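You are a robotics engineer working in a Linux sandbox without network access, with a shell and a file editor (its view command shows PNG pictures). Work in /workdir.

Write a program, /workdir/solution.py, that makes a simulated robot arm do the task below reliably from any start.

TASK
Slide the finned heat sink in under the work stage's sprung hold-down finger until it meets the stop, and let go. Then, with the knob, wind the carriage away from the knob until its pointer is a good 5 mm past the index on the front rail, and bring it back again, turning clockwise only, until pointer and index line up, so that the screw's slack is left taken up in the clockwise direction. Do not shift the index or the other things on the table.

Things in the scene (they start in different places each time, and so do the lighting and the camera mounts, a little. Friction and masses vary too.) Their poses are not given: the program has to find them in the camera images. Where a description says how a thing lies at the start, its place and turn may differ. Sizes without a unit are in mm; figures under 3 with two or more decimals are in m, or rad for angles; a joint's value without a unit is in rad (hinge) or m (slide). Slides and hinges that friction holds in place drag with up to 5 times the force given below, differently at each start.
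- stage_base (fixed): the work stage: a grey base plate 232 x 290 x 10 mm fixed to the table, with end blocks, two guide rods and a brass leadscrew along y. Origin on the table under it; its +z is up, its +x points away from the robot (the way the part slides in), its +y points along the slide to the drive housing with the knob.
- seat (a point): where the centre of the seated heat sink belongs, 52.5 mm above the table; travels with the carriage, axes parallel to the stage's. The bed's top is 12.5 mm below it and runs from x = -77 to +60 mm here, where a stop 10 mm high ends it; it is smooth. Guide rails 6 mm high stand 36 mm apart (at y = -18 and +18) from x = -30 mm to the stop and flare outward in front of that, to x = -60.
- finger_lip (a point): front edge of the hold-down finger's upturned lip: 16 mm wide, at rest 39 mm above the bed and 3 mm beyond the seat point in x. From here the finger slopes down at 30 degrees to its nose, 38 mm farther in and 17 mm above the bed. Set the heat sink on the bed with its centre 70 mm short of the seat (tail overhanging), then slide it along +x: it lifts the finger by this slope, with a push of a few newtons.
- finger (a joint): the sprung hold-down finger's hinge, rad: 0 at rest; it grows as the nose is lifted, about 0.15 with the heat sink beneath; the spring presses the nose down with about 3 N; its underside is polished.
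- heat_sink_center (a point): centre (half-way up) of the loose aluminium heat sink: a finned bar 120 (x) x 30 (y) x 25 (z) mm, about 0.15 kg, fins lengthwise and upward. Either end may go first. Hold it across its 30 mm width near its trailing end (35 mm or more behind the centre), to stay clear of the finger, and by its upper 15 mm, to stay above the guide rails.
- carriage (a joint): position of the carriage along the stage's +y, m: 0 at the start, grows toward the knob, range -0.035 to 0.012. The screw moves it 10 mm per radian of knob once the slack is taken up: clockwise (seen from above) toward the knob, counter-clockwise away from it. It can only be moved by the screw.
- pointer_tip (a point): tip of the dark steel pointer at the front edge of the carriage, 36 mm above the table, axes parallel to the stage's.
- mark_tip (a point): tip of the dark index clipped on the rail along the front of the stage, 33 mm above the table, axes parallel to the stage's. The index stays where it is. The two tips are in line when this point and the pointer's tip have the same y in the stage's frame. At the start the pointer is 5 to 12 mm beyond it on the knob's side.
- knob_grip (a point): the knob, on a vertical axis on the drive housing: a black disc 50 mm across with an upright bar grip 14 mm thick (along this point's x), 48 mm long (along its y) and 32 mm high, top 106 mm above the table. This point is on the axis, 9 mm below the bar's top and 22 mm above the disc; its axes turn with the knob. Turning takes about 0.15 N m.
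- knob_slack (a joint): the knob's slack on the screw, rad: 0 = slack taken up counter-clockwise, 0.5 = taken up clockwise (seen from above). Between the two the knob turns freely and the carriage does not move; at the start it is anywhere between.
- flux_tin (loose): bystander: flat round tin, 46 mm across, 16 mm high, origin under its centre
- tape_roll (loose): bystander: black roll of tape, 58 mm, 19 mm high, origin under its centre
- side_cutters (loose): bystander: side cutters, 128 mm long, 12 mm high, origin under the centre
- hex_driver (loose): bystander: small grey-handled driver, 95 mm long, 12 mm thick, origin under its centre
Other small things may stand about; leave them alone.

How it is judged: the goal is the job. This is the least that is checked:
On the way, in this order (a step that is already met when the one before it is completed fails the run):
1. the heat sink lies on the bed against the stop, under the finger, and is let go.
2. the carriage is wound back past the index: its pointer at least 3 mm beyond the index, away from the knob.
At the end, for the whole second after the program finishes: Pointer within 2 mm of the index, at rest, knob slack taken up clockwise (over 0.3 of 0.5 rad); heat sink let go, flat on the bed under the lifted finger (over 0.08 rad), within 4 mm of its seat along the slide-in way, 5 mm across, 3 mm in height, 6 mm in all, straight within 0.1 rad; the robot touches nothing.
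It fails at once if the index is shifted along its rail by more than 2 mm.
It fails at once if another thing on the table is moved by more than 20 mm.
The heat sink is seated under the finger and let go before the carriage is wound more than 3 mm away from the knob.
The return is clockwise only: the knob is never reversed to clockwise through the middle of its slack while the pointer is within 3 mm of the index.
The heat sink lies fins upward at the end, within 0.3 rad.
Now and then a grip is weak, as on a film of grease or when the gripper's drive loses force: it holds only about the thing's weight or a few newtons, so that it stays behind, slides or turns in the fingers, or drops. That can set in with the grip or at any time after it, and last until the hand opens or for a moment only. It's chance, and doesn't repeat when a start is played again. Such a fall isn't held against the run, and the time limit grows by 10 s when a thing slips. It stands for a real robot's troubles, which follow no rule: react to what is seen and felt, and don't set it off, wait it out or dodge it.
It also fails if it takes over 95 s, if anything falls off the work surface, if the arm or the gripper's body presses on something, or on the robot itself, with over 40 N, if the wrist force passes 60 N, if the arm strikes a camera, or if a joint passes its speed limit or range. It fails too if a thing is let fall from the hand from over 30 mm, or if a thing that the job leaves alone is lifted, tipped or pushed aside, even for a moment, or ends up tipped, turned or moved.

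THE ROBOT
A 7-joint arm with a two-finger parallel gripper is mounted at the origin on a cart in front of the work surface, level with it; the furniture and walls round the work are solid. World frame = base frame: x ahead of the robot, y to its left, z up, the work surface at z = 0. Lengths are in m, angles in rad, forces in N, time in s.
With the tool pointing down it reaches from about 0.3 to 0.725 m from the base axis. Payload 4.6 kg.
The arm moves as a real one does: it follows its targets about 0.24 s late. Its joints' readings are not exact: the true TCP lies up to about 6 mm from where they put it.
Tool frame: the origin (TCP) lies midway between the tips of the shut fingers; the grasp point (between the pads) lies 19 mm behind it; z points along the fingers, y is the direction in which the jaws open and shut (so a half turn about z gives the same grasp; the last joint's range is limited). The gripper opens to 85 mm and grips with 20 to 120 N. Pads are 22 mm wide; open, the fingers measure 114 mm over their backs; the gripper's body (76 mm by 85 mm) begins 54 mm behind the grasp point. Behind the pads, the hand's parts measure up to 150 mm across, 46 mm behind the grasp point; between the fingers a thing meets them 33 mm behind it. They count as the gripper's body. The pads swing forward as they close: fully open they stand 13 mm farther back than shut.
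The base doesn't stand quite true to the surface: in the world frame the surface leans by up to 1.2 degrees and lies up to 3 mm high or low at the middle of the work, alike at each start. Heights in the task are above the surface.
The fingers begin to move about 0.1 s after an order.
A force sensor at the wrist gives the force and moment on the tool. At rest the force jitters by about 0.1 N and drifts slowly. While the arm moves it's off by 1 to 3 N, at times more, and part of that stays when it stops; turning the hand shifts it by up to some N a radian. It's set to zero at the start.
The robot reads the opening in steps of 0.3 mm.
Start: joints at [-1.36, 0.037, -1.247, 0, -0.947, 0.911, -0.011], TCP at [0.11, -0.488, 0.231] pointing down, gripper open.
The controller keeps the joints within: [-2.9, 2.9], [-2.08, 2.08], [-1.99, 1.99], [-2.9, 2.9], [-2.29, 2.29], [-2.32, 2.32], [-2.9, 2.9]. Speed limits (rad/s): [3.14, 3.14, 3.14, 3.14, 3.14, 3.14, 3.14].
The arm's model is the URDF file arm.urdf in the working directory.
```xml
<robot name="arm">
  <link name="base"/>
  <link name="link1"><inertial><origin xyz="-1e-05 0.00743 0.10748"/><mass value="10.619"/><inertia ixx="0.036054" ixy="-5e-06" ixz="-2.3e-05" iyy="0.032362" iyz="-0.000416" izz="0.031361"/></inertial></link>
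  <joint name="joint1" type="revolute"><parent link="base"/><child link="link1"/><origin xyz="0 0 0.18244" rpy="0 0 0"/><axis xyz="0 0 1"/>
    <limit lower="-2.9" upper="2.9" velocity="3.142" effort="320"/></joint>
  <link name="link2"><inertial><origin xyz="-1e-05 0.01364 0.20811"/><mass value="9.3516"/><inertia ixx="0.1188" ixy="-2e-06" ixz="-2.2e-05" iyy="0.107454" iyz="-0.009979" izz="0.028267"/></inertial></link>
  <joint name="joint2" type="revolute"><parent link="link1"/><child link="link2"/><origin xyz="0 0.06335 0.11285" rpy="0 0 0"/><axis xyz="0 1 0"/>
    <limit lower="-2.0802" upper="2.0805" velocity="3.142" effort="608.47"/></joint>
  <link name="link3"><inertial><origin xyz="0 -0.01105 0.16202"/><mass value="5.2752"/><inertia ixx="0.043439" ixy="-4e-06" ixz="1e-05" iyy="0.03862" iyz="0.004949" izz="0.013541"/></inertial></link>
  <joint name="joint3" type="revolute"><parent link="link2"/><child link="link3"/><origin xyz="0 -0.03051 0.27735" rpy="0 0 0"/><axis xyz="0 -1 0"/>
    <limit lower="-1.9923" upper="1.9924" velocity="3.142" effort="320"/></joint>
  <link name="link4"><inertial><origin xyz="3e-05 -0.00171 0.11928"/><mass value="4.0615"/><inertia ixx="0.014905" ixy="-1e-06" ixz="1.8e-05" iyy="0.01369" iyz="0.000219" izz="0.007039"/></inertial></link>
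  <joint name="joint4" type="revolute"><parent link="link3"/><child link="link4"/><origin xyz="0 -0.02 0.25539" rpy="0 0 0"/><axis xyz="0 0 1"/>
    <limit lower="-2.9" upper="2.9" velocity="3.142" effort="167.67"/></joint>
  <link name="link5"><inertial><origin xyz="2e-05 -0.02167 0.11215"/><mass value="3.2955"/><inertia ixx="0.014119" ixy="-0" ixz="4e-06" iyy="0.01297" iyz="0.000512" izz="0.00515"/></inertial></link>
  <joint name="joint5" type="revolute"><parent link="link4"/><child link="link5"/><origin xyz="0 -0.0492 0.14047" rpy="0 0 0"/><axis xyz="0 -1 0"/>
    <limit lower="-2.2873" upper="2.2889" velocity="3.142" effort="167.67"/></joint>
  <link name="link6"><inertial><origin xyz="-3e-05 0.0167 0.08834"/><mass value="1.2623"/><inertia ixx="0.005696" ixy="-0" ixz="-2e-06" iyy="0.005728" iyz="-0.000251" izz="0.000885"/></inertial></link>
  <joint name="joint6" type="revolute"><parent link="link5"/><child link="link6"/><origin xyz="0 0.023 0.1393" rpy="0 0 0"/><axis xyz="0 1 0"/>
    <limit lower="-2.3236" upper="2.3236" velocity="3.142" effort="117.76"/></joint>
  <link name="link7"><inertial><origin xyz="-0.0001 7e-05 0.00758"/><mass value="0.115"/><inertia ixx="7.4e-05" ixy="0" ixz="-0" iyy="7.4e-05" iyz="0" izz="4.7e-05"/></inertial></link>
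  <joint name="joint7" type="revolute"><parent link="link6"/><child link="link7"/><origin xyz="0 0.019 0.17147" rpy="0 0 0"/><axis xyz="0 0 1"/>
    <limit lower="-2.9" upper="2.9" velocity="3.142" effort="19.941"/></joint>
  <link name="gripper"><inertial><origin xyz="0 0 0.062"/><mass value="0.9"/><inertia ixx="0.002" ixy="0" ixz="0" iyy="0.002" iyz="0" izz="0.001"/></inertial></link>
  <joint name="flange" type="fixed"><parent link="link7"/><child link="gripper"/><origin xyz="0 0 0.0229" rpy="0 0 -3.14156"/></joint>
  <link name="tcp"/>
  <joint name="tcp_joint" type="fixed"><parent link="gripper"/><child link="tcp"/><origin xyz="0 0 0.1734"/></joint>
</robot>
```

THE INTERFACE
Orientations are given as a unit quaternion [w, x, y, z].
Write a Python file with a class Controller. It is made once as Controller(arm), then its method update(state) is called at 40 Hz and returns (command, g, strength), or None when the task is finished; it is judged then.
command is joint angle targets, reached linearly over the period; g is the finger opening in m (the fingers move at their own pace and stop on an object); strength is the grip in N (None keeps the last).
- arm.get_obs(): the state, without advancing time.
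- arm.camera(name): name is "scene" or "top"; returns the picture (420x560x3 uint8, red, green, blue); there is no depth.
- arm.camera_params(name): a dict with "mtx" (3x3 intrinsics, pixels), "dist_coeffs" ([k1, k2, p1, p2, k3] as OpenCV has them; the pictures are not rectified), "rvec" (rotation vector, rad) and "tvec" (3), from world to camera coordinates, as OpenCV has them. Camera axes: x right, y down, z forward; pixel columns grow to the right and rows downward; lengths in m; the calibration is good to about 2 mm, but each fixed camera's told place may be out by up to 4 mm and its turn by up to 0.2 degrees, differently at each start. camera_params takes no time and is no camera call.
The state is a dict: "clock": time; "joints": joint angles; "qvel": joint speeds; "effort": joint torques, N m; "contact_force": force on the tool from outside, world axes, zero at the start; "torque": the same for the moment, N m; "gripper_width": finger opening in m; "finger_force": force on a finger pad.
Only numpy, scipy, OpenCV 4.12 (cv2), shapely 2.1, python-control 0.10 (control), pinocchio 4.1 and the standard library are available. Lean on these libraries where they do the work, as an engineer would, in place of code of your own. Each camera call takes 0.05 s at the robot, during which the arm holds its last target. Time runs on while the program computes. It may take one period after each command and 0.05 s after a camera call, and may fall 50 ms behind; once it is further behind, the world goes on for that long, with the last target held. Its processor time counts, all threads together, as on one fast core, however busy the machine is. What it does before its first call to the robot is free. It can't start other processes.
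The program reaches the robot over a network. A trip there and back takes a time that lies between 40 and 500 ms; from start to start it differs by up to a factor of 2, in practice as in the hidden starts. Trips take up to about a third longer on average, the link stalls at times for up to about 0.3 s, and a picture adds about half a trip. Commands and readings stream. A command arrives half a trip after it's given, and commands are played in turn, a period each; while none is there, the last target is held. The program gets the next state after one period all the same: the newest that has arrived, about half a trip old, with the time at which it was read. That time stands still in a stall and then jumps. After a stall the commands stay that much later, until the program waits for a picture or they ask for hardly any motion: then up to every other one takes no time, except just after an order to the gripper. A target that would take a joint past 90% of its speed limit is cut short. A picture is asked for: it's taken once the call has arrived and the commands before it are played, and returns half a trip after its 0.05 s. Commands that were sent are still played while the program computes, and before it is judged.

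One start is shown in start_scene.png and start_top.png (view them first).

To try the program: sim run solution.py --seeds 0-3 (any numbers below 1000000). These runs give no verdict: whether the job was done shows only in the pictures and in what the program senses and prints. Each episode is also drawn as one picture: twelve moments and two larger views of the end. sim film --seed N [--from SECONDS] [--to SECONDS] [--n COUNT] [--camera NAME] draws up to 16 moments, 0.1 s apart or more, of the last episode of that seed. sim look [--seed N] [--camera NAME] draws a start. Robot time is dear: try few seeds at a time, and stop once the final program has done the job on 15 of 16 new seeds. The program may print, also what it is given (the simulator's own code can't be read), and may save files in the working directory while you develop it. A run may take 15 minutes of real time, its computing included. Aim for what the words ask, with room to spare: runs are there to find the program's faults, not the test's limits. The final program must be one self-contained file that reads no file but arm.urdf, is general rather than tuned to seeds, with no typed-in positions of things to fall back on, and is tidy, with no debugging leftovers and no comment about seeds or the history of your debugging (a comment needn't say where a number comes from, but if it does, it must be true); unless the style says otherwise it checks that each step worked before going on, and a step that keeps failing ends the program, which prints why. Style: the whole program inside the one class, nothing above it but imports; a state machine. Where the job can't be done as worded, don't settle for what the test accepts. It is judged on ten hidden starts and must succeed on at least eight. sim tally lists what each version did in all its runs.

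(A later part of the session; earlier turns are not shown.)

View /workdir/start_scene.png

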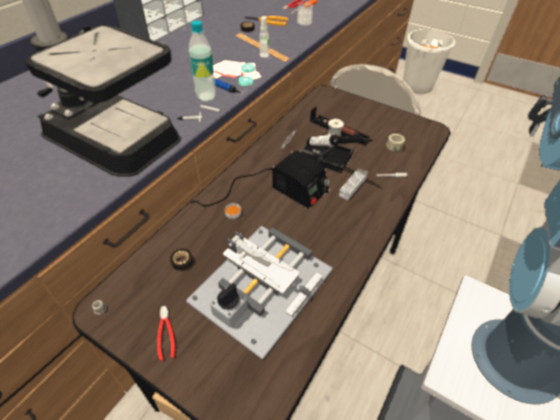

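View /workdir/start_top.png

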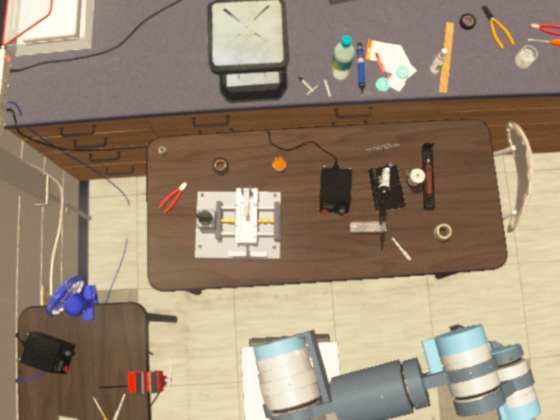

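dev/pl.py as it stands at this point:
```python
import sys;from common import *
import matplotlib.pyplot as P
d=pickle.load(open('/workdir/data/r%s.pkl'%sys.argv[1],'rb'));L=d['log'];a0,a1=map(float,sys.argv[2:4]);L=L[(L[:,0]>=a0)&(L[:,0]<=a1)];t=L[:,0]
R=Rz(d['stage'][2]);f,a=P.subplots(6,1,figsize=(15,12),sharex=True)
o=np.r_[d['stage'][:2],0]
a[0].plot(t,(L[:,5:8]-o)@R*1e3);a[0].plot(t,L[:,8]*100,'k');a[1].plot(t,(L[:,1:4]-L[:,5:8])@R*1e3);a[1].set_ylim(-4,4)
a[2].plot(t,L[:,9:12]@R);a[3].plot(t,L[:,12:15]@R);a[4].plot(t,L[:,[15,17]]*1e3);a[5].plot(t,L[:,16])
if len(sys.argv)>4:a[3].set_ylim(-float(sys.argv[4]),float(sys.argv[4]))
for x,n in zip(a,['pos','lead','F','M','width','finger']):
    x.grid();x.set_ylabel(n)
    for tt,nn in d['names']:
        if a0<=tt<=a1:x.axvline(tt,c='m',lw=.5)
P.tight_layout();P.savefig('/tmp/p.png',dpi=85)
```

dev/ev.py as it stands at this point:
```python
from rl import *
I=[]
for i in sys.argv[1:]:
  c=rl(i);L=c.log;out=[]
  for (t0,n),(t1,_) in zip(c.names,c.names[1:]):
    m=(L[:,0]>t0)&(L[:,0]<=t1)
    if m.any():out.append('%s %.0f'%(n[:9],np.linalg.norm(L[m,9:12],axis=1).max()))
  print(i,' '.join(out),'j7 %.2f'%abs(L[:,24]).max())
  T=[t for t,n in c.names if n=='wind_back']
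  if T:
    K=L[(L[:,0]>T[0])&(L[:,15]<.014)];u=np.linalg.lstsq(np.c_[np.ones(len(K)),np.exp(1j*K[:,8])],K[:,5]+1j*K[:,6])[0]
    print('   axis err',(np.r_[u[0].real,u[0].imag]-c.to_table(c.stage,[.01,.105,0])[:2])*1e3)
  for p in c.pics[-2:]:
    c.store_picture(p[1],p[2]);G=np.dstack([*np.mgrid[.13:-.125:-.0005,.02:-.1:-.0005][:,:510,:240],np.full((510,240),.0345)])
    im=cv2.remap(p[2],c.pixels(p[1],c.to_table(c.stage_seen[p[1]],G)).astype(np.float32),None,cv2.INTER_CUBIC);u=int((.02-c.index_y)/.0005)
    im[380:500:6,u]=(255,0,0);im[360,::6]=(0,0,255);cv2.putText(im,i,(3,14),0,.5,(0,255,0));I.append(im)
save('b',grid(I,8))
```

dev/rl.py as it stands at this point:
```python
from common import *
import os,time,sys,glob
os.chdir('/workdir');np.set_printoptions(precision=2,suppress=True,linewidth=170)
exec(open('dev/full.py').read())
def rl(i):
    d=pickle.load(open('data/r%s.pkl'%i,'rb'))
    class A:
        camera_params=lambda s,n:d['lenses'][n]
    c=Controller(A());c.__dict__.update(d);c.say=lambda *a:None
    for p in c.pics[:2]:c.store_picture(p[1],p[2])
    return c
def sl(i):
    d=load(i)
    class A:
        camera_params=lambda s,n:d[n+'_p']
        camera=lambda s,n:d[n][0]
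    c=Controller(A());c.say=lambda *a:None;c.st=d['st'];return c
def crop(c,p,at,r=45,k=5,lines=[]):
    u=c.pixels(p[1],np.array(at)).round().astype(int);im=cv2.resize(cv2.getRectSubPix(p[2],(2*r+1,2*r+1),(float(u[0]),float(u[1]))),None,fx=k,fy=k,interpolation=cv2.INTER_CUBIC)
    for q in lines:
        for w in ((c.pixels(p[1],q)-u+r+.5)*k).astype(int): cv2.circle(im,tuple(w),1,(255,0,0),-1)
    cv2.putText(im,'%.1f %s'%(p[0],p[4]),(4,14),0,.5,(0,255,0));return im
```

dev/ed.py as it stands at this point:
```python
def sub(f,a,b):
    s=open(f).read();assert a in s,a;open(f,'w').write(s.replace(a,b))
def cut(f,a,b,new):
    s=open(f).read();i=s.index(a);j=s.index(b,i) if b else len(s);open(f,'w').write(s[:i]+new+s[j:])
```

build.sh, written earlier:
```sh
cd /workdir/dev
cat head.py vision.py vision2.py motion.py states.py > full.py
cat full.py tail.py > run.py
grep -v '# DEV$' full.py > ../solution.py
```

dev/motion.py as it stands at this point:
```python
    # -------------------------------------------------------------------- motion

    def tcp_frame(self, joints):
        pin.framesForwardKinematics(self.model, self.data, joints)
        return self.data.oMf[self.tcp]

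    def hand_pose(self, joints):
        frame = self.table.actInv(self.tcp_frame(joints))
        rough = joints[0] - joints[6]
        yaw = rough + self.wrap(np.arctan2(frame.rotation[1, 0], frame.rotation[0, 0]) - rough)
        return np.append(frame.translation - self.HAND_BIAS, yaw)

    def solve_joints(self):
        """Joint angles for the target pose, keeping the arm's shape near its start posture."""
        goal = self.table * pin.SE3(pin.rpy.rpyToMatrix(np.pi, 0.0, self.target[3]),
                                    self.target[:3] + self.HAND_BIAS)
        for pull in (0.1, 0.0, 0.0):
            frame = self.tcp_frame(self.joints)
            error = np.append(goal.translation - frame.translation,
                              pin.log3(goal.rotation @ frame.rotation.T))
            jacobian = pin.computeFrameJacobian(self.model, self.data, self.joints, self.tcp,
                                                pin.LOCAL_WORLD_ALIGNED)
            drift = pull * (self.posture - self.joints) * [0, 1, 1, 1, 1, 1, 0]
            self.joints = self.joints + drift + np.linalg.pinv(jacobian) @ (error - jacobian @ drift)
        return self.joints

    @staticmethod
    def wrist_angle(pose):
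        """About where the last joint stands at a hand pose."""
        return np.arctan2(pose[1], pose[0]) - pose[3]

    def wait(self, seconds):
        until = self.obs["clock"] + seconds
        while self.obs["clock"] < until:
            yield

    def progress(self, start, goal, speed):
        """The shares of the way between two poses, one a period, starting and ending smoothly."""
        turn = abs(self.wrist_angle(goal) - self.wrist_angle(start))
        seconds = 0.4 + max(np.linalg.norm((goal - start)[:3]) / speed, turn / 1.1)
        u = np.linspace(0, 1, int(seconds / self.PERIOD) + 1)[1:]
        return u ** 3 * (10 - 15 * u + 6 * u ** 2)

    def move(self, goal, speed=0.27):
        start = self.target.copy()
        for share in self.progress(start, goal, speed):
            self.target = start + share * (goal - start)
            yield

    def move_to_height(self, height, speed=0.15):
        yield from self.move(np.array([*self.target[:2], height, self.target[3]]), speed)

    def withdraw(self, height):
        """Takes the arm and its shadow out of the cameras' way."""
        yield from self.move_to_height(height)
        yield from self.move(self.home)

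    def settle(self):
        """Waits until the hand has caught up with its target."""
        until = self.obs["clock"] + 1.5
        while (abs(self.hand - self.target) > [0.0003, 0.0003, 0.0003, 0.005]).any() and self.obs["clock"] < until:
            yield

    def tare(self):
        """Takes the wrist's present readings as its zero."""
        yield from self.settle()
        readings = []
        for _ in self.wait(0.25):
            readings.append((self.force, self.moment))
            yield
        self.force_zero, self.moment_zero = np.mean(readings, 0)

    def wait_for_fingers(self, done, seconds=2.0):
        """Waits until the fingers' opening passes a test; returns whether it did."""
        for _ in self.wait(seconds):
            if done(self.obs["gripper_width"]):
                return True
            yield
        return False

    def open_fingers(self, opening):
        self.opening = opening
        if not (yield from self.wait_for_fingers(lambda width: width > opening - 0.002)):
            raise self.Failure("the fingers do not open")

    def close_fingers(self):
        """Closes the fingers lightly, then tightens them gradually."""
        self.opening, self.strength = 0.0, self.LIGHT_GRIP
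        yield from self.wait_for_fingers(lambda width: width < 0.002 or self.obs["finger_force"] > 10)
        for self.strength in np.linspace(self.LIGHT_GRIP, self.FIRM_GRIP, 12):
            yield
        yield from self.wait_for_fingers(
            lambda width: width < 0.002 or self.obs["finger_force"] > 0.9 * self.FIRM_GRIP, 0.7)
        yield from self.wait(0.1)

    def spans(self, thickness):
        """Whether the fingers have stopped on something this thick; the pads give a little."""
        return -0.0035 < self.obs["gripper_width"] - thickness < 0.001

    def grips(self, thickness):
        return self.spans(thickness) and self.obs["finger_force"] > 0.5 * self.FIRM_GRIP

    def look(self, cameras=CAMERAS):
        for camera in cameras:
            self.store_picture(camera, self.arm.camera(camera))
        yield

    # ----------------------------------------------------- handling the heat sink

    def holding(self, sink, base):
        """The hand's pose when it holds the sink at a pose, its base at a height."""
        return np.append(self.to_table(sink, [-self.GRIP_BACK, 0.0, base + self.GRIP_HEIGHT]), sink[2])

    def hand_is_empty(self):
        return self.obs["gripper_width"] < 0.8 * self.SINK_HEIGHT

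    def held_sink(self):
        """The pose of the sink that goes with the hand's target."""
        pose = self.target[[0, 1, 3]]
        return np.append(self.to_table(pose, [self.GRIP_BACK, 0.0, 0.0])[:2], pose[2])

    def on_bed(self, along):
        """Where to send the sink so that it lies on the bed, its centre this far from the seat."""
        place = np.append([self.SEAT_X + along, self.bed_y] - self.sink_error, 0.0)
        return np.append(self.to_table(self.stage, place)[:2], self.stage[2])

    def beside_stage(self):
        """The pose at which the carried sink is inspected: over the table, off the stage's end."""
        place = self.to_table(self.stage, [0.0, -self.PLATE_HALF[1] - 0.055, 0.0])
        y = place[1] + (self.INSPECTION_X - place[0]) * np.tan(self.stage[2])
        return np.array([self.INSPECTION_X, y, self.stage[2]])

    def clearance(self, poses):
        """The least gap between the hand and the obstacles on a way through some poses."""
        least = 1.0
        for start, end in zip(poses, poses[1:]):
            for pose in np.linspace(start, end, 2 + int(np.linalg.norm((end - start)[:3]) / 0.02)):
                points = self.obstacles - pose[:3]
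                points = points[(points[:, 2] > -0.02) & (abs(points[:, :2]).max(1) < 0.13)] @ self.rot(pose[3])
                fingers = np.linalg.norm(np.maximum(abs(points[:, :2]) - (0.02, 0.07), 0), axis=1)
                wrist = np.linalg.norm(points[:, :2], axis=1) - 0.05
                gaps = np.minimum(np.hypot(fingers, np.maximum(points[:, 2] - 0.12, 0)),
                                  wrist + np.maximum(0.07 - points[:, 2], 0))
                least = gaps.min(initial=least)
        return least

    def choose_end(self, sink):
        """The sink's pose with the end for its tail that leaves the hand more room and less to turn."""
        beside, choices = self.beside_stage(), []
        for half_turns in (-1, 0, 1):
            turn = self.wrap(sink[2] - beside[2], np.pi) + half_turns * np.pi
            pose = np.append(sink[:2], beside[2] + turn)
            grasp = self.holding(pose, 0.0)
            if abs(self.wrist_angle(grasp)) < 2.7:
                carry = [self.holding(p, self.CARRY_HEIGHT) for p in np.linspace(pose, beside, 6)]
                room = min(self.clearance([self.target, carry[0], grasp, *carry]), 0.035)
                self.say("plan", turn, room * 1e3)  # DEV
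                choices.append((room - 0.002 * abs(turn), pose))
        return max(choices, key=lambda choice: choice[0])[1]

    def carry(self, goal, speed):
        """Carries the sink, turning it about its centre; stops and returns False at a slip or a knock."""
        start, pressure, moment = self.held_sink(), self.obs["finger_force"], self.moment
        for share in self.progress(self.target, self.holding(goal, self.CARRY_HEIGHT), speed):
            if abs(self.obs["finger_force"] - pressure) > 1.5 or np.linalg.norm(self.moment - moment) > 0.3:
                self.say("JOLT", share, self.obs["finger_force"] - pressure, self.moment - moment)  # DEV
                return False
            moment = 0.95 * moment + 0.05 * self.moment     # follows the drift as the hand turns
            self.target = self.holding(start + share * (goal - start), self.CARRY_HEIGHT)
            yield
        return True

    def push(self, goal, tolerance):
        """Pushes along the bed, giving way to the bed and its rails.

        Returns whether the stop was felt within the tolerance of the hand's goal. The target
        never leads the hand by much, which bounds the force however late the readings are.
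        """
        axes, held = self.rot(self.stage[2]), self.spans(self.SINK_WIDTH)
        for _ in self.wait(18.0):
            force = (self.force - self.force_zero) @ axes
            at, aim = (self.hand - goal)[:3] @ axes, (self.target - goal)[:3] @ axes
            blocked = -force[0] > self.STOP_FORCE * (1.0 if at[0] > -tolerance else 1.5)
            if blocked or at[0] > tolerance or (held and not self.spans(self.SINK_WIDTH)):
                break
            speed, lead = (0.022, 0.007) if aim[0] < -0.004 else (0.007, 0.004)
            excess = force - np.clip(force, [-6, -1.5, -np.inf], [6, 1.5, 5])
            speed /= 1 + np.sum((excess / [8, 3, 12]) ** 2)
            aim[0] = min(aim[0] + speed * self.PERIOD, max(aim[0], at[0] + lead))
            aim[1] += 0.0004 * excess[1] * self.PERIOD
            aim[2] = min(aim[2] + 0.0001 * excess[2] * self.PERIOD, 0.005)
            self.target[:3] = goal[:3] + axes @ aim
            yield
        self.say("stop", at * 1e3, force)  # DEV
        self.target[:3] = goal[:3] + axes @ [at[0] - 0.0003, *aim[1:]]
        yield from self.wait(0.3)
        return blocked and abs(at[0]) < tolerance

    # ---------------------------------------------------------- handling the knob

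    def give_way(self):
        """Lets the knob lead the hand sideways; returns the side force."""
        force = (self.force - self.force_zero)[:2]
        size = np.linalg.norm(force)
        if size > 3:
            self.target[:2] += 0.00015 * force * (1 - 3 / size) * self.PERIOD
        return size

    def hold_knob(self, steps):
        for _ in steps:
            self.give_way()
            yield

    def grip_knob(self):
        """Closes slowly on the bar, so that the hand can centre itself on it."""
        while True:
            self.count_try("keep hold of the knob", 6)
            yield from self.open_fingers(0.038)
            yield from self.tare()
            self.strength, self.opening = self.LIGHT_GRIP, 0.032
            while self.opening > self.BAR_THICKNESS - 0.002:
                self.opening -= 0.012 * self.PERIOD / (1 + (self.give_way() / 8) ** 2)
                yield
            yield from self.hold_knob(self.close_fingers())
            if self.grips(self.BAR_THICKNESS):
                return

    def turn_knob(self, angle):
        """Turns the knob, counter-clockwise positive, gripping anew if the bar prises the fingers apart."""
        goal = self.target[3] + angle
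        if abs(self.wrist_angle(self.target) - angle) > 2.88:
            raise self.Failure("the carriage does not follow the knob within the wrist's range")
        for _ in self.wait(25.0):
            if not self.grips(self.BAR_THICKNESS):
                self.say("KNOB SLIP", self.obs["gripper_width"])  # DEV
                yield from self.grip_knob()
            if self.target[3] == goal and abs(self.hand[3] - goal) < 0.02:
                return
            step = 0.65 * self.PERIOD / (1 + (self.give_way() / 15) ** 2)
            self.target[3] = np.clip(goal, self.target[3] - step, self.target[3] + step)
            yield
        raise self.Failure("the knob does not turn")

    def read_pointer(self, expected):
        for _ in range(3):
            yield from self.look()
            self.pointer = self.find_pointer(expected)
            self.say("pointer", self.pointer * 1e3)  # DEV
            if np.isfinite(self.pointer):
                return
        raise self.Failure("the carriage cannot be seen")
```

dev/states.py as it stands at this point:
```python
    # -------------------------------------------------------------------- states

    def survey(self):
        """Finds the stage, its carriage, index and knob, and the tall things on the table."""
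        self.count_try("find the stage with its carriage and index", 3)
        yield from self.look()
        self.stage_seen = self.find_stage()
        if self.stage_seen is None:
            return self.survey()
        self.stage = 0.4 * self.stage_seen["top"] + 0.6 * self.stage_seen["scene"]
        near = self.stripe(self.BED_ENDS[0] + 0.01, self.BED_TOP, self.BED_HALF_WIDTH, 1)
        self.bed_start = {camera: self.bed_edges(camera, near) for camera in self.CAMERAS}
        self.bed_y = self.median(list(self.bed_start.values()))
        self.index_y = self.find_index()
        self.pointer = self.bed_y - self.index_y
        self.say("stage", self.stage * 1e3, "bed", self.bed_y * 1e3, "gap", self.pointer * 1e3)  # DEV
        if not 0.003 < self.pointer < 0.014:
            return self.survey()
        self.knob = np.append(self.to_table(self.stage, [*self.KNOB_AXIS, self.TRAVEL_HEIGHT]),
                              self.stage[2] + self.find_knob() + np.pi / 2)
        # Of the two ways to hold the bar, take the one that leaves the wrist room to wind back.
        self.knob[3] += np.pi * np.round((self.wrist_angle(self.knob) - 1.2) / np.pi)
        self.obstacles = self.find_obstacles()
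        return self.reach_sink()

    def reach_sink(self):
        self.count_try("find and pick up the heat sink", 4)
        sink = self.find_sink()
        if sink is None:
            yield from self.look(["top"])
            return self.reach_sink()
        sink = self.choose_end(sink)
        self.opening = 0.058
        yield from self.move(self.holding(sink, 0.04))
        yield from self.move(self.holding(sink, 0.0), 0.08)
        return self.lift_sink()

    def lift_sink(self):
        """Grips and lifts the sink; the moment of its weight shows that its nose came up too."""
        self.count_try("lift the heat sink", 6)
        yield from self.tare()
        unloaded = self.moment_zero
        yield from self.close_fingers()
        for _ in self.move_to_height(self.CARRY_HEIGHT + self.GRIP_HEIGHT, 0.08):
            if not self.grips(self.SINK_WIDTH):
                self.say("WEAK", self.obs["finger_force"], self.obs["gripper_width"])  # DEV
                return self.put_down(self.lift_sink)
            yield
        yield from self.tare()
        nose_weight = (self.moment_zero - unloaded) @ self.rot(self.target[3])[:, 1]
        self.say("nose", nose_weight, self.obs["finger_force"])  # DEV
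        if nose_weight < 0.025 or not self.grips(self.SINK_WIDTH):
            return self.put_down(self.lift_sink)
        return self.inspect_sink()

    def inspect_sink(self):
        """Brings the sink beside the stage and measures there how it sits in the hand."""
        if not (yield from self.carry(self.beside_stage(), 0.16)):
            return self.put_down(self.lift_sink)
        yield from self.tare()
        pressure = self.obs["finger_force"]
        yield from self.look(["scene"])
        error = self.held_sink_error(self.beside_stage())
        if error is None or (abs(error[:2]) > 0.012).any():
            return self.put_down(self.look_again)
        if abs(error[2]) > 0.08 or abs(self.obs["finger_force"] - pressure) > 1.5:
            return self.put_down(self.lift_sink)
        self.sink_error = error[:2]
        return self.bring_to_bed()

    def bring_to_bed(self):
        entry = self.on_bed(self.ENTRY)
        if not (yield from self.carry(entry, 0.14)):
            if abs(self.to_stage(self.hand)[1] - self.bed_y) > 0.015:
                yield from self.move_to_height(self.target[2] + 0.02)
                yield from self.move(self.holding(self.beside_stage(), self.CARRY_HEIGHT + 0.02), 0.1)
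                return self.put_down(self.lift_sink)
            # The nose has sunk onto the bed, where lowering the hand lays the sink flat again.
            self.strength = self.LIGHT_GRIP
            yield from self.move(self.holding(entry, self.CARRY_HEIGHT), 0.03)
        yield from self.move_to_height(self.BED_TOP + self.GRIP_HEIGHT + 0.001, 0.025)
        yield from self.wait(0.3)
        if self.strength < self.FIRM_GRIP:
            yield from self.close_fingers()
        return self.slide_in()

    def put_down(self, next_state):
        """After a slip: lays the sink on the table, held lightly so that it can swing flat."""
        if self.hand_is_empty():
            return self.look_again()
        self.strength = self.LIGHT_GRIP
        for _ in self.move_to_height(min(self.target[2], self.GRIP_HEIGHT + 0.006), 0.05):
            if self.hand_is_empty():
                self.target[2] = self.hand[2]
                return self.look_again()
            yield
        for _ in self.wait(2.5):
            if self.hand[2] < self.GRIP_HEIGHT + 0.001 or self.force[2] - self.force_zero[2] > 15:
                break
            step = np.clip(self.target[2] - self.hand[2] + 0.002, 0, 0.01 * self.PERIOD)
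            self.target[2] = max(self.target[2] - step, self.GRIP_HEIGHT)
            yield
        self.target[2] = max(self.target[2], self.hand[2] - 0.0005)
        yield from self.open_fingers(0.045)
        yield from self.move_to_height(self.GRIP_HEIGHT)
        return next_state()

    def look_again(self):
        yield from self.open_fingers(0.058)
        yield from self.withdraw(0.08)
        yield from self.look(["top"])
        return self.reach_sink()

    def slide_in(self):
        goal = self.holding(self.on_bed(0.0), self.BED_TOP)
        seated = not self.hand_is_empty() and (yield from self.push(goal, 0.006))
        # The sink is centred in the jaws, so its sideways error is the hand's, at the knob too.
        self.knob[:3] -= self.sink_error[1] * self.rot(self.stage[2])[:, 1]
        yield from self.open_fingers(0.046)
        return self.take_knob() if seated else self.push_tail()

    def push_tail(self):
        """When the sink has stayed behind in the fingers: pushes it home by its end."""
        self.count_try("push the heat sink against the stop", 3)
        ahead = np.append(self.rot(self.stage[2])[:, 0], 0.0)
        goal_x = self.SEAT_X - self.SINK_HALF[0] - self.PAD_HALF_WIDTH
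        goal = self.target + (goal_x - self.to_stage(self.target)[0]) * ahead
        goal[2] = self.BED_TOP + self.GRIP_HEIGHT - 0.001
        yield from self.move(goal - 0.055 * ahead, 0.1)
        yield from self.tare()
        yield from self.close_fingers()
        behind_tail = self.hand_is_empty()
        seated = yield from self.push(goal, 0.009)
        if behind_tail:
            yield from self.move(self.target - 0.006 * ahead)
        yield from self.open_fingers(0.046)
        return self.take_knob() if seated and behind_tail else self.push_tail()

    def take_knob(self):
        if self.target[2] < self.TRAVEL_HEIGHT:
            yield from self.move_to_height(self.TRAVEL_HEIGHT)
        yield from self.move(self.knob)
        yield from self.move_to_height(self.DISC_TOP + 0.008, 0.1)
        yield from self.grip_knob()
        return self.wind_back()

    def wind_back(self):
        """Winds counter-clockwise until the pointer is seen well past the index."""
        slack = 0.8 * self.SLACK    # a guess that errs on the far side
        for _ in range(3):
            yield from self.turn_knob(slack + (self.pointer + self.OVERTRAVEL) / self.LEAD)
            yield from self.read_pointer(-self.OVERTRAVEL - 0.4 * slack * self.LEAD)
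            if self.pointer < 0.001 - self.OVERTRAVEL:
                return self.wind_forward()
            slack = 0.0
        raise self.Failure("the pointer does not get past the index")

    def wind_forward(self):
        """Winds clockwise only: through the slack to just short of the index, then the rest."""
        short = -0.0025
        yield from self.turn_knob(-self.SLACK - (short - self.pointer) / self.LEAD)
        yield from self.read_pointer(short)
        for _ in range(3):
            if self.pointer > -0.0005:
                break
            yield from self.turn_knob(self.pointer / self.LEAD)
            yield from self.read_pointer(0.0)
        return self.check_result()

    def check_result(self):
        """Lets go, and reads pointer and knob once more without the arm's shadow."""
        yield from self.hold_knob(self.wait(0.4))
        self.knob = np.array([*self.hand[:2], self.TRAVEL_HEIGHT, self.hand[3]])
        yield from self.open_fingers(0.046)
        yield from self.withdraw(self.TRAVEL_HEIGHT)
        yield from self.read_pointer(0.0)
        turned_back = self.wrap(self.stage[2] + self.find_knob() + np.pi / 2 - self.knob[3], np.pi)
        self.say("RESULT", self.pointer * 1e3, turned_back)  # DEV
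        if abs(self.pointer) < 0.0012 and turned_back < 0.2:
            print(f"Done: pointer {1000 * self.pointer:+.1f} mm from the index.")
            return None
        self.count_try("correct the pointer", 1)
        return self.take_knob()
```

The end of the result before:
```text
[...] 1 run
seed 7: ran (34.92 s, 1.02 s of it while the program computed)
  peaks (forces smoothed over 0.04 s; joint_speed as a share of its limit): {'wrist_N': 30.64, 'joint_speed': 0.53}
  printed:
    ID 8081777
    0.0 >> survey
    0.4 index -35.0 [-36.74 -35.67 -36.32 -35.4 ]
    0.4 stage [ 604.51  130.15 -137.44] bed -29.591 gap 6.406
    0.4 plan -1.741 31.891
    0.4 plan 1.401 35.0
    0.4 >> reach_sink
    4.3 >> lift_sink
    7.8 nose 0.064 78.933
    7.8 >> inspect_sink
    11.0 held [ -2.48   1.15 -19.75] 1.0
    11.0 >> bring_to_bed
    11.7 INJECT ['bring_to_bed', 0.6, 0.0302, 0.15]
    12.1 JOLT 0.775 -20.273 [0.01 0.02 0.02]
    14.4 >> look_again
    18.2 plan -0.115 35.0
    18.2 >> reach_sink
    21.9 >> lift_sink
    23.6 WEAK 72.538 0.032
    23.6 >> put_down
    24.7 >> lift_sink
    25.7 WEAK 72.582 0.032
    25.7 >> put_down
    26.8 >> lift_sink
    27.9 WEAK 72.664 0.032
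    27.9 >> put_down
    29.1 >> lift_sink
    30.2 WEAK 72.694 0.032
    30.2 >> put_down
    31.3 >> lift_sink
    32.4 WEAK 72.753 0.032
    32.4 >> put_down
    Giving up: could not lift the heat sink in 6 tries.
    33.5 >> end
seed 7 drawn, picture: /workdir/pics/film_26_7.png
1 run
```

```bash
cd /workdir; sim film --seed 7 --from 11.8 --to 15.5 --n 12 --camera scene; cd dev; python3 pl.py 8081777 11 15; cp /tmp/p.png /tmp/a.png; python3 pl.py 711148 8 46;python3 ev.py 711148; python3 -c "
from rl import *
c=rl(8081777);save('c',crop(c,c.pics[-1],c.to_table(c.stage,[-.1,-.05,0]),40,9))"
```

View /tmp/a.png

View /tmp/p.png

View /tmp/c.png

```text
picture: /workdir/pics/part_0_7.png
711148 survey 0 reach_sin 4 lift_sink 38 inspect_s 3 put_down 15 lift_sink 38 put_down 43 lift_sink 40 inspect_s 3 bring_to_ 5 slide_in 4 push_tail 34 take_knob 28 wind_back 15 wind_forw 11 check_res 6 j7 2.11
   axis err [-2.76  2.43]
```

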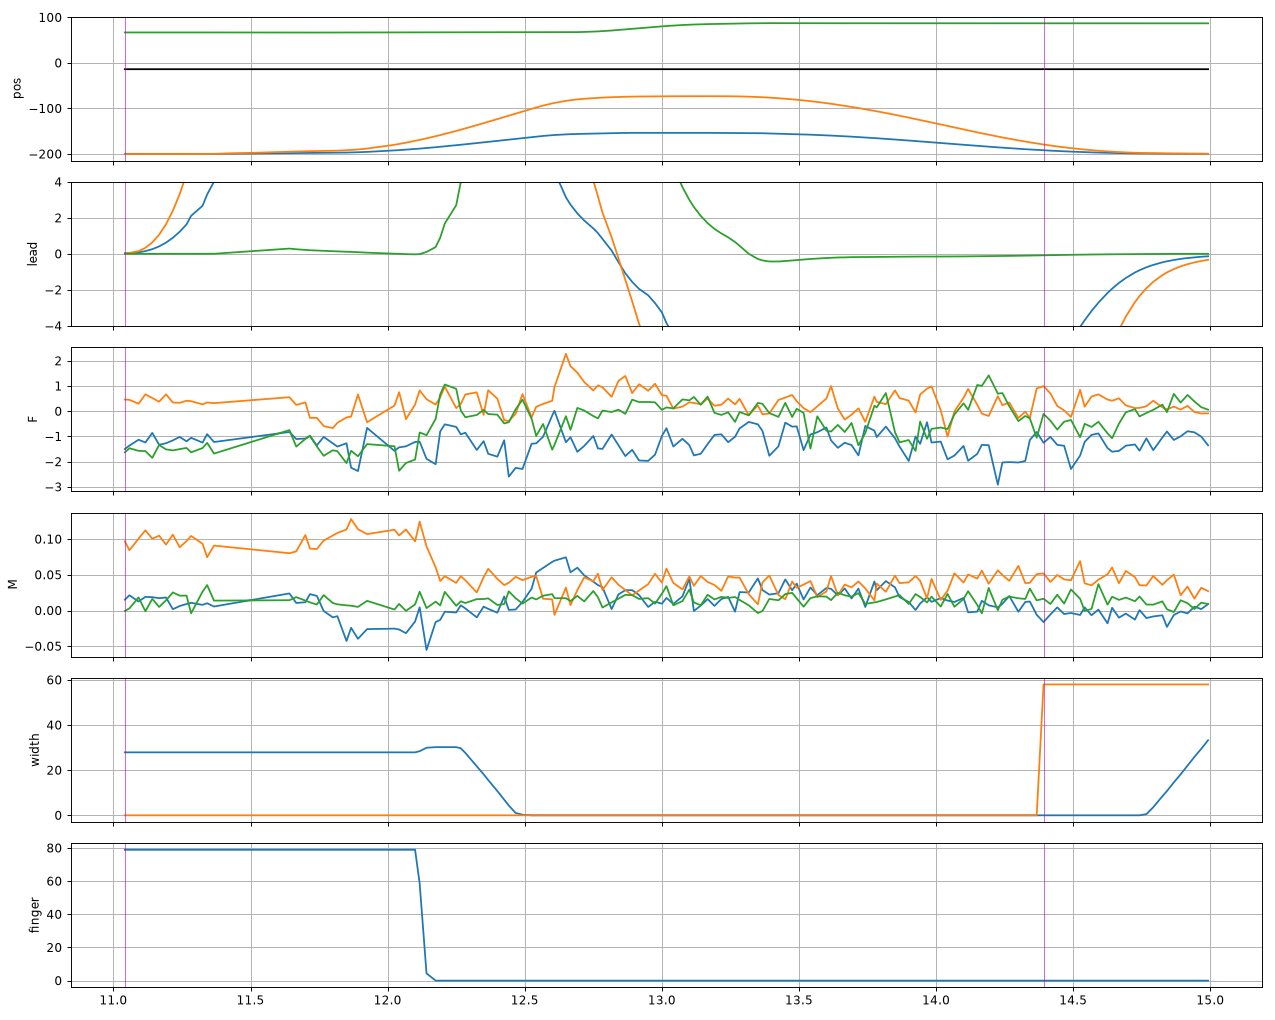

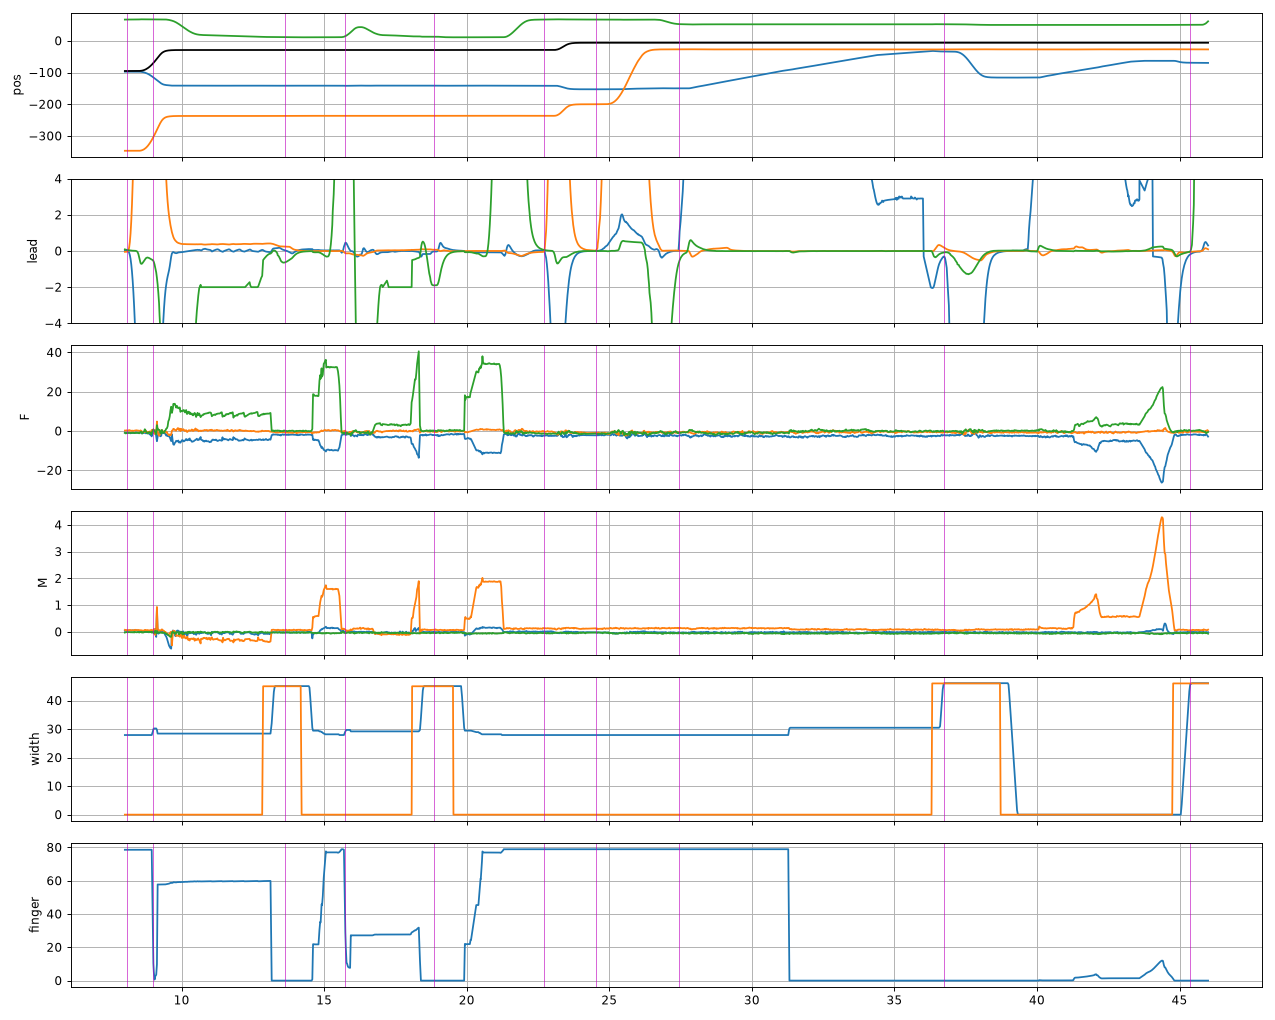

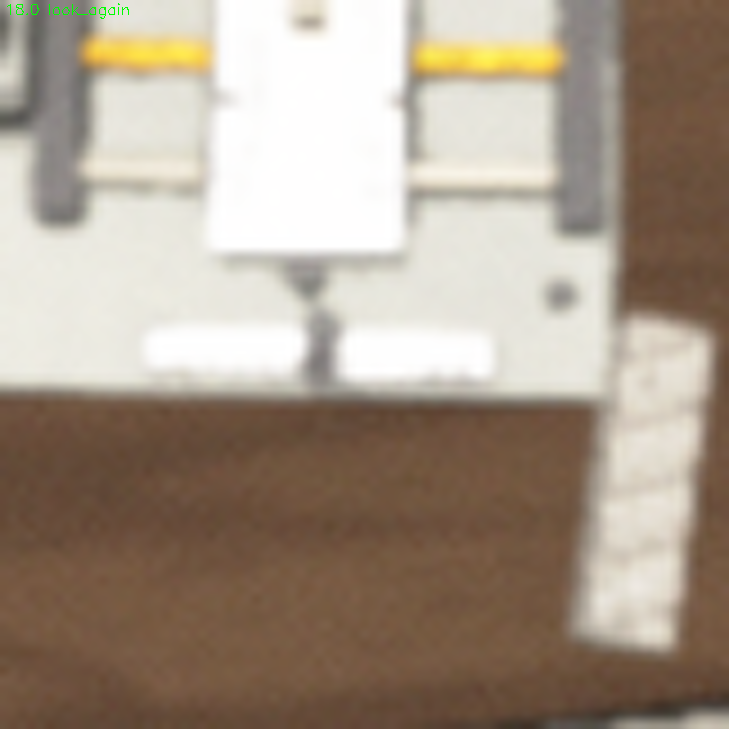

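```bash
cd /workdir/dev; python3 -c "
from rl import *
c=rl(8081777);L=c.log;m=(L[:,0]>22.3)&(L[:,0]<24.5);print((L[m][:,[0,7,9,10,11,12,13,14,15,16]]*[1,1e3,1,1,1,1,1,1,1e3,1])[::4])"
```

View /workdir/pics/film_26_7.png

```text
[[22.32 11.56 -1.1   0.3   0.14  0.    0.03  0.02 58.11  0.  ]
 [22.43 11.28 -0.64  0.28  0.39  0.02  0.04  0.01 58.11  0.  ]
 [22.53 11.13 -1.11  0.5   0.2   0.01  0.03 -0.   58.11  0.  ]
 [22.62 11.08 -1.16  0.65  0.37  0.02  0.03  0.02 58.11  0.  ]
 [22.72 11.05 -1.11  0.57  0.24  0.03  0.04  0.02 58.11  0.  ]
 [22.82 11.02 -1.03  0.68  0.49  0.03  0.03  0.   58.11  0.  ]
 [22.93 11.01 -0.92  0.48  0.26  0.02  0.03  0.01 52.22  0.  ]
 [23.03 11.01 -0.79  0.55  0.32  0.03  0.01  0.01 37.38  0.05]
 [23.13 11.02 -1.75  0.86  6.14 -0.01  0.13 -0.05 34.56 19.35]
 [23.23 11.02 -2.12  1.08  8.71  0.    0.25 -0.07 34.05 28.41]
 [23.32 11.04 -4.27  1.39 14.93  0.08  0.58 -0.08 33.02 49.05]
 [23.43 11.05 -5.63  1.46 22.67 -0.02  0.84 -0.11 32.26 67.87]
 [23.52 11.05 -5.94  1.42 23.58 -0.02  0.94 -0.12 32.   72.54]
 [23.62 11.05 -5.83  1.59 23.76 -0.    0.95 -0.12 32.   72.54]
 [23.73 11.05 -5.99  1.28 24.28 -0.03  0.95 -0.11 32.   72.54]
 [23.83 11.05 -6.17  1.43 24.09 -0.01  0.94 -0.12 32.   72.54]
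 [23.93 11.05 -5.98  1.49 24.14 -0.02  0.93 -0.13 32.   72.54]
 [24.03 11.05 -6.12  1.44 24.17 -0.03  0.94 -0.11 32.   72.54]
 [24.13 11.05 -5.69  1.42 23.81 -0.03  0.95 -0.13 32.   72.54]
 [24.23 11.01 -1.07  0.53  0.35  0.    0.04  0.03 36.61  0.12]
 [24.33 11.01 -1.53  0.54 -0.11  0.02  0.04  0.   45.06  0.  ]
 [24.43 11.   -1.64  0.72 -0.01  0.03  0.03  0.01 45.06  0.  ]]
```

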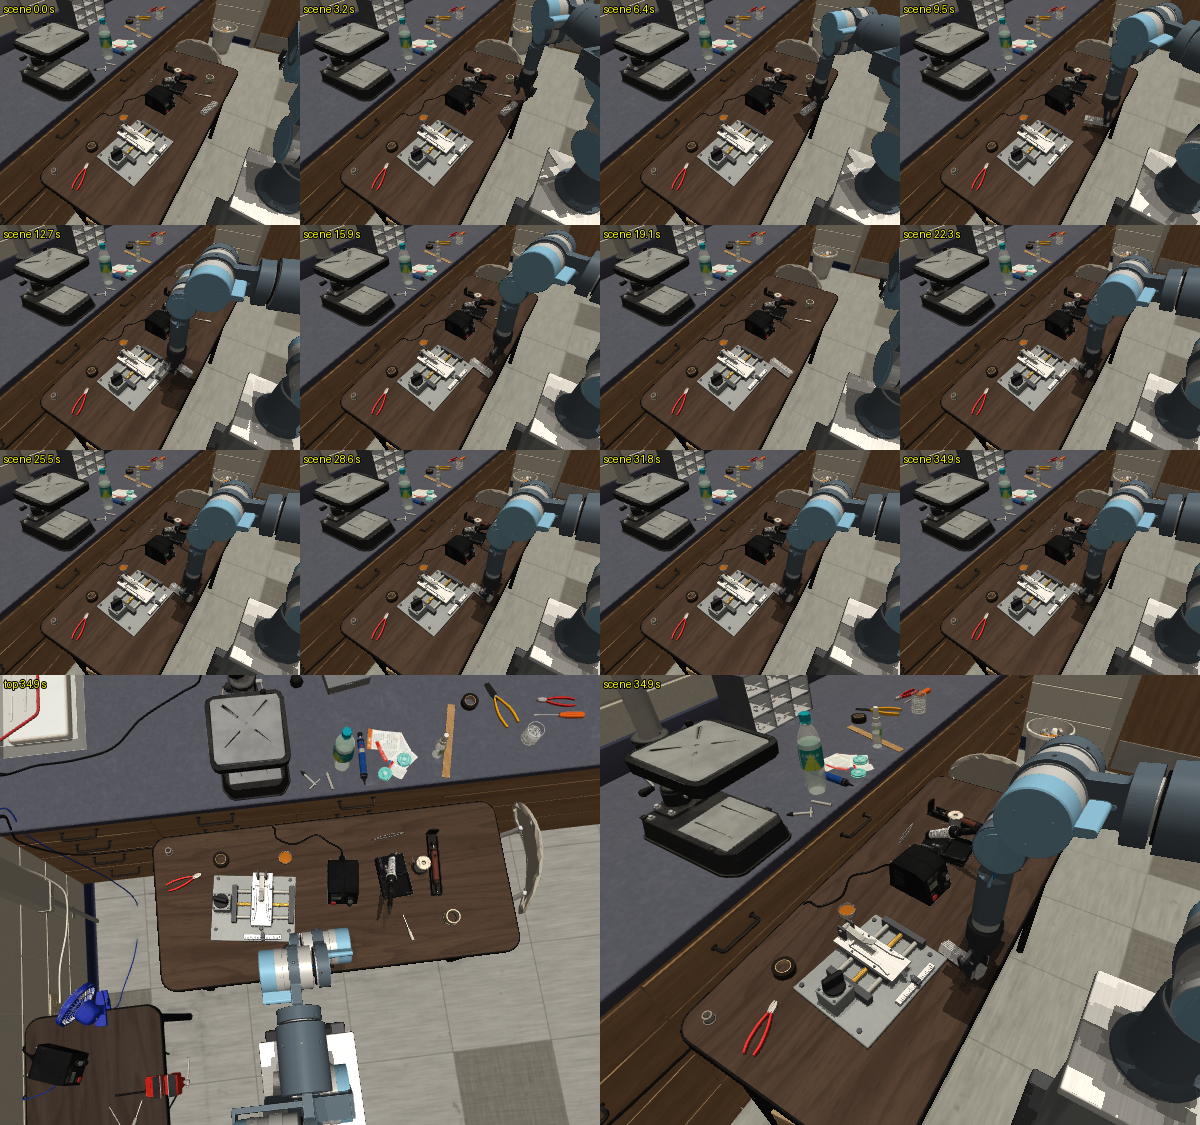

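```bash
cd /workdir/dev; python3 - <<'E'
from ed import *
cut('motion.py','    def grips','    def look','''    def grip_is_firm(self):
        return self.obs["finger_force"] > 0.5 * self.FIRM_GRIP

    def grips(self, thickness):
        return self.spans(thickness) and self.grip_is_firm()

''')
sub('motion.py','''        for self.strength in np.linspace(self.LIGHT_GRIP, self.FIRM_GRIP, 12):
            yield
''','''        self.target[2] += 0.0007    # the pads swing forward as they tighten
        for strength in np.linspace(self.LIGHT_GRIP, self.FIRM_GRIP, 14):
            self.strength = strength
            yield
''')
sub('motion.py','self.PERIOD, 0.005)','self.PERIOD, 0.008)')
sub('states.py','''            if not self.grips(self.SINK_WIDTH):
''','''            if not self.grip_is_firm():
''')
sub('states.py','0.025 or not self.grips(self.SINK_WIDTH)','0.025 or not self.grip_is_firm()')
sub('states.py','''        yield from self.close_fingers()
        for _ in self.move_to''','''        yield from self.close_fingers()
        if self.spans(self.SINK_HEIGHT):
            self.count_try("grip the heat sink fins upward", 1)
            return self.look_again()
        for _ in self.move_to''')
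cut('states.py','''        yield from self.tare()
        pressure =''','        self.sink_error =','''        pressure = self.obs["finger_force"]
        yield from self.tare()
        yield from self.look(["scene"])
        error = self.held_sink_error(self.beside_stage())
        if self.slipped(pressure) or not self.grips(self.SINK_WIDTH):
            return self.put_down(self.lift_sink)
        if error is None or (abs(error[:2]) > 0.012).any():
            return self.put_down(self.look_again)
        if abs(error[2]) > 0.08:    # to this camera, a drooping nose looks like a turn
            return self.put_down(self.lift_sink)
''')
sub('motion.py','if abs(self.obs["finger_force"] - pressure) > 1.5 or','if self.slipped(pressure) or')
sub('motion.py','    def held_sink(self):','''    def slipped(self, pressure):
        """In a sound carry the force on the pads is steady; it jumps when the sink moves in them."""
        return abs(self.obs["finger_force"] - pressure) > 1.5

    def held_sink(self):''')
sub('states.py','''            self.strength = self.LIGHT_GRIP
            yield from self.move(self.holding(entry''','''            yield from self.move(self.holding(entry''')
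sub('states.py','''        if self.strength < self.FIRM_GRIP:
            yield from self.close_fingers()
''','')
cut('states.py','    def put_down','    def look_again','''    def put_down(self, next_state):
        """After a slip: lays the sink on the table, where it swings flat, and opens the hand."""
        for _ in self.move_to_height(min(self.target[2], self.SINK_HEIGHT - 0.002), 0.05):
            if self.hand_is_empty():
                break
            yield
        for _ in self.wait(3.0):
            landed = self.force[2] - self.force_zero[2] > 15
            if landed or self.hand_is_empty() or self.target[2] < self.GRIP_HEIGHT + 0.001:
                break
            self.target[2] -= np.clip(self.target[2] - self.hand[2] + 0.0015, 0, 0.01 * self.PERIOD)
            yield
        self.target[2] = max(self.target[2], self.hand[2])
        if self.hand_is_empty():
            return self.look_again()
        yield from self.open_fingers(0.05)
        yield from self.move_to_height(self.GRIP_HEIGHT)
        return next_state()

''')
E
sh build.sh
mk(){ (cat run.py; echo "FAULTS=$2"; cat inj.py) > $1.py; }
mk fb "[('bring_to_bed',.6,.0302,.15),('slide_in',0.1,.0305,None)]"
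mk fa "[('bring_to_bed',.8,.0302,.1)]"
cat >> fa.py <<'E'
    def check_result(s):
        if not hasattr(s,'over'):
            s.over=1;yield from s.turn_knob(-.2)
        return (yield from Logged.check_result(s))
E
cd ..; sim run dev/fb.py --seeds 7| grep -v travel; sim run dev/fa.py --seeds 8 | grep -v travel
```

```text
seed 7: ran (71.8 s, 1.17 s of it while the program computed)
  peaks (forces smoothed over 0.04 s; joint_speed as a share of its limit): {'wrist_N': 26.39, 'joint_speed': 0.53}
  printed:
    ID 2704527
    0.0 >> survey
    0.4 index -35.0 [-36.74 -35.67 -36.32 -35.4 ]
    0.4 stage [ 604.51  130.15 -137.44] bed -29.591 gap 6.406
    0.4 plan -1.741 31.891
    0.4 plan 1.401 35.0
    0.4 >> reach_sink
    4.3 >> lift_sink
    7.8 nose 0.066 78.933
    7.8 >> inspect_sink
    11.1 held [ -2.53   1.02 -14.69] 1.0
    11.1 >> bring_to_bed
    11.7 INJECT ['bring_to_bed', 0.6, 0.0302, 0.15]
    12.1 JOLT 0.775 -47.929 [-0.01  0.01  0.01]
    14.4 >> look_again
    18.2 plan -0.08 35.0
    18.2 >> reach_sink
    21.9 >> lift_sink
    25.4 nose 0.061 73.224
    25.4 >> inspect_sink
    27.1 held [ 1.19  1.97 23.95] 0.979
    27.1 >> put_down
    31.9 >> lift_sink
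    35.3 nose 0.06 77.869
    35.3 >> inspect_sink
    36.2 held [-0.71  4.46 21.98] 1.0
    36.2 >> bring_to_bed
    39.2 >> slide_in
    39.3 INJECT ['slide_in', 0.1, 0.0305, None]
    46.8 stop [2.42 0.14 0.45] [-13.31   2.35   5.2 ]
    47.4 >> take_knob
    54.7 >> wind_back
    59.8 pointer -9.19
    59.8 >> wind_forward
    63.2 pointer -2.832
    64.6 pointer -0.069
    64.6 >> check_result
    70.3 pointer 0.452
    70.3 RESULT 0.452 0.071
    Done: pointer +0.5 mm from the index.
    70.3 >> end
seed 7 drawn, picture: /workdir/pics/film_27_7.png
1 run
seed 8: stopped at 40.99 s: the force at the wrist passed 60 N (40.99 s, 0.87 s of it while the program computed)
  peaks (forces smoothed over 0.04 s; joint_speed as a share of its limit): {'wrist_N': 60.24, 'joint_speed': 0.52}
  printed:
    ID 3582998
    0.0 >> survey
    0.3 index -41.0 [-41.74 -43.07 -41.96 -41.16]
    0.3 stage [527.93 259.36 142.81] bed -29.718 gap 12.134
    0.3 plan -1.303 27.97
    0.3 plan 1.838 0.0
    0.3 >> reach_sink
    4.0 >> lift_sink
    7.6 nose 0.054 78.882
    7.6 >> inspect_sink
    10.9 held [  2.01  -2.98 -16.49] 1.0
    10.9 >> bring_to_bed
    11.8 INJECT ['bring_to_bed', 0.8, 0.0302, 0.1]
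    12.2 JOLT 0.888 -47.929 [0.01 0.01 0.  ]
    14.6 >> put_down
    20.1 >> lift_sink
    23.4 nose 0.074 78.926
    23.4 >> inspect_sink
    24.2 held [ 9.31 -2.34  9.71] 1.0
    24.2 >> bring_to_bed
    27.1 >> slide_in
    36.2 stop [ 0.35 -0.1   7.5 ] [-13.11   0.44   2.95]
    36.9 >> take_knob
seed 8 drawn, picture: /workdir/pics/film_28_8.png
1 run
```

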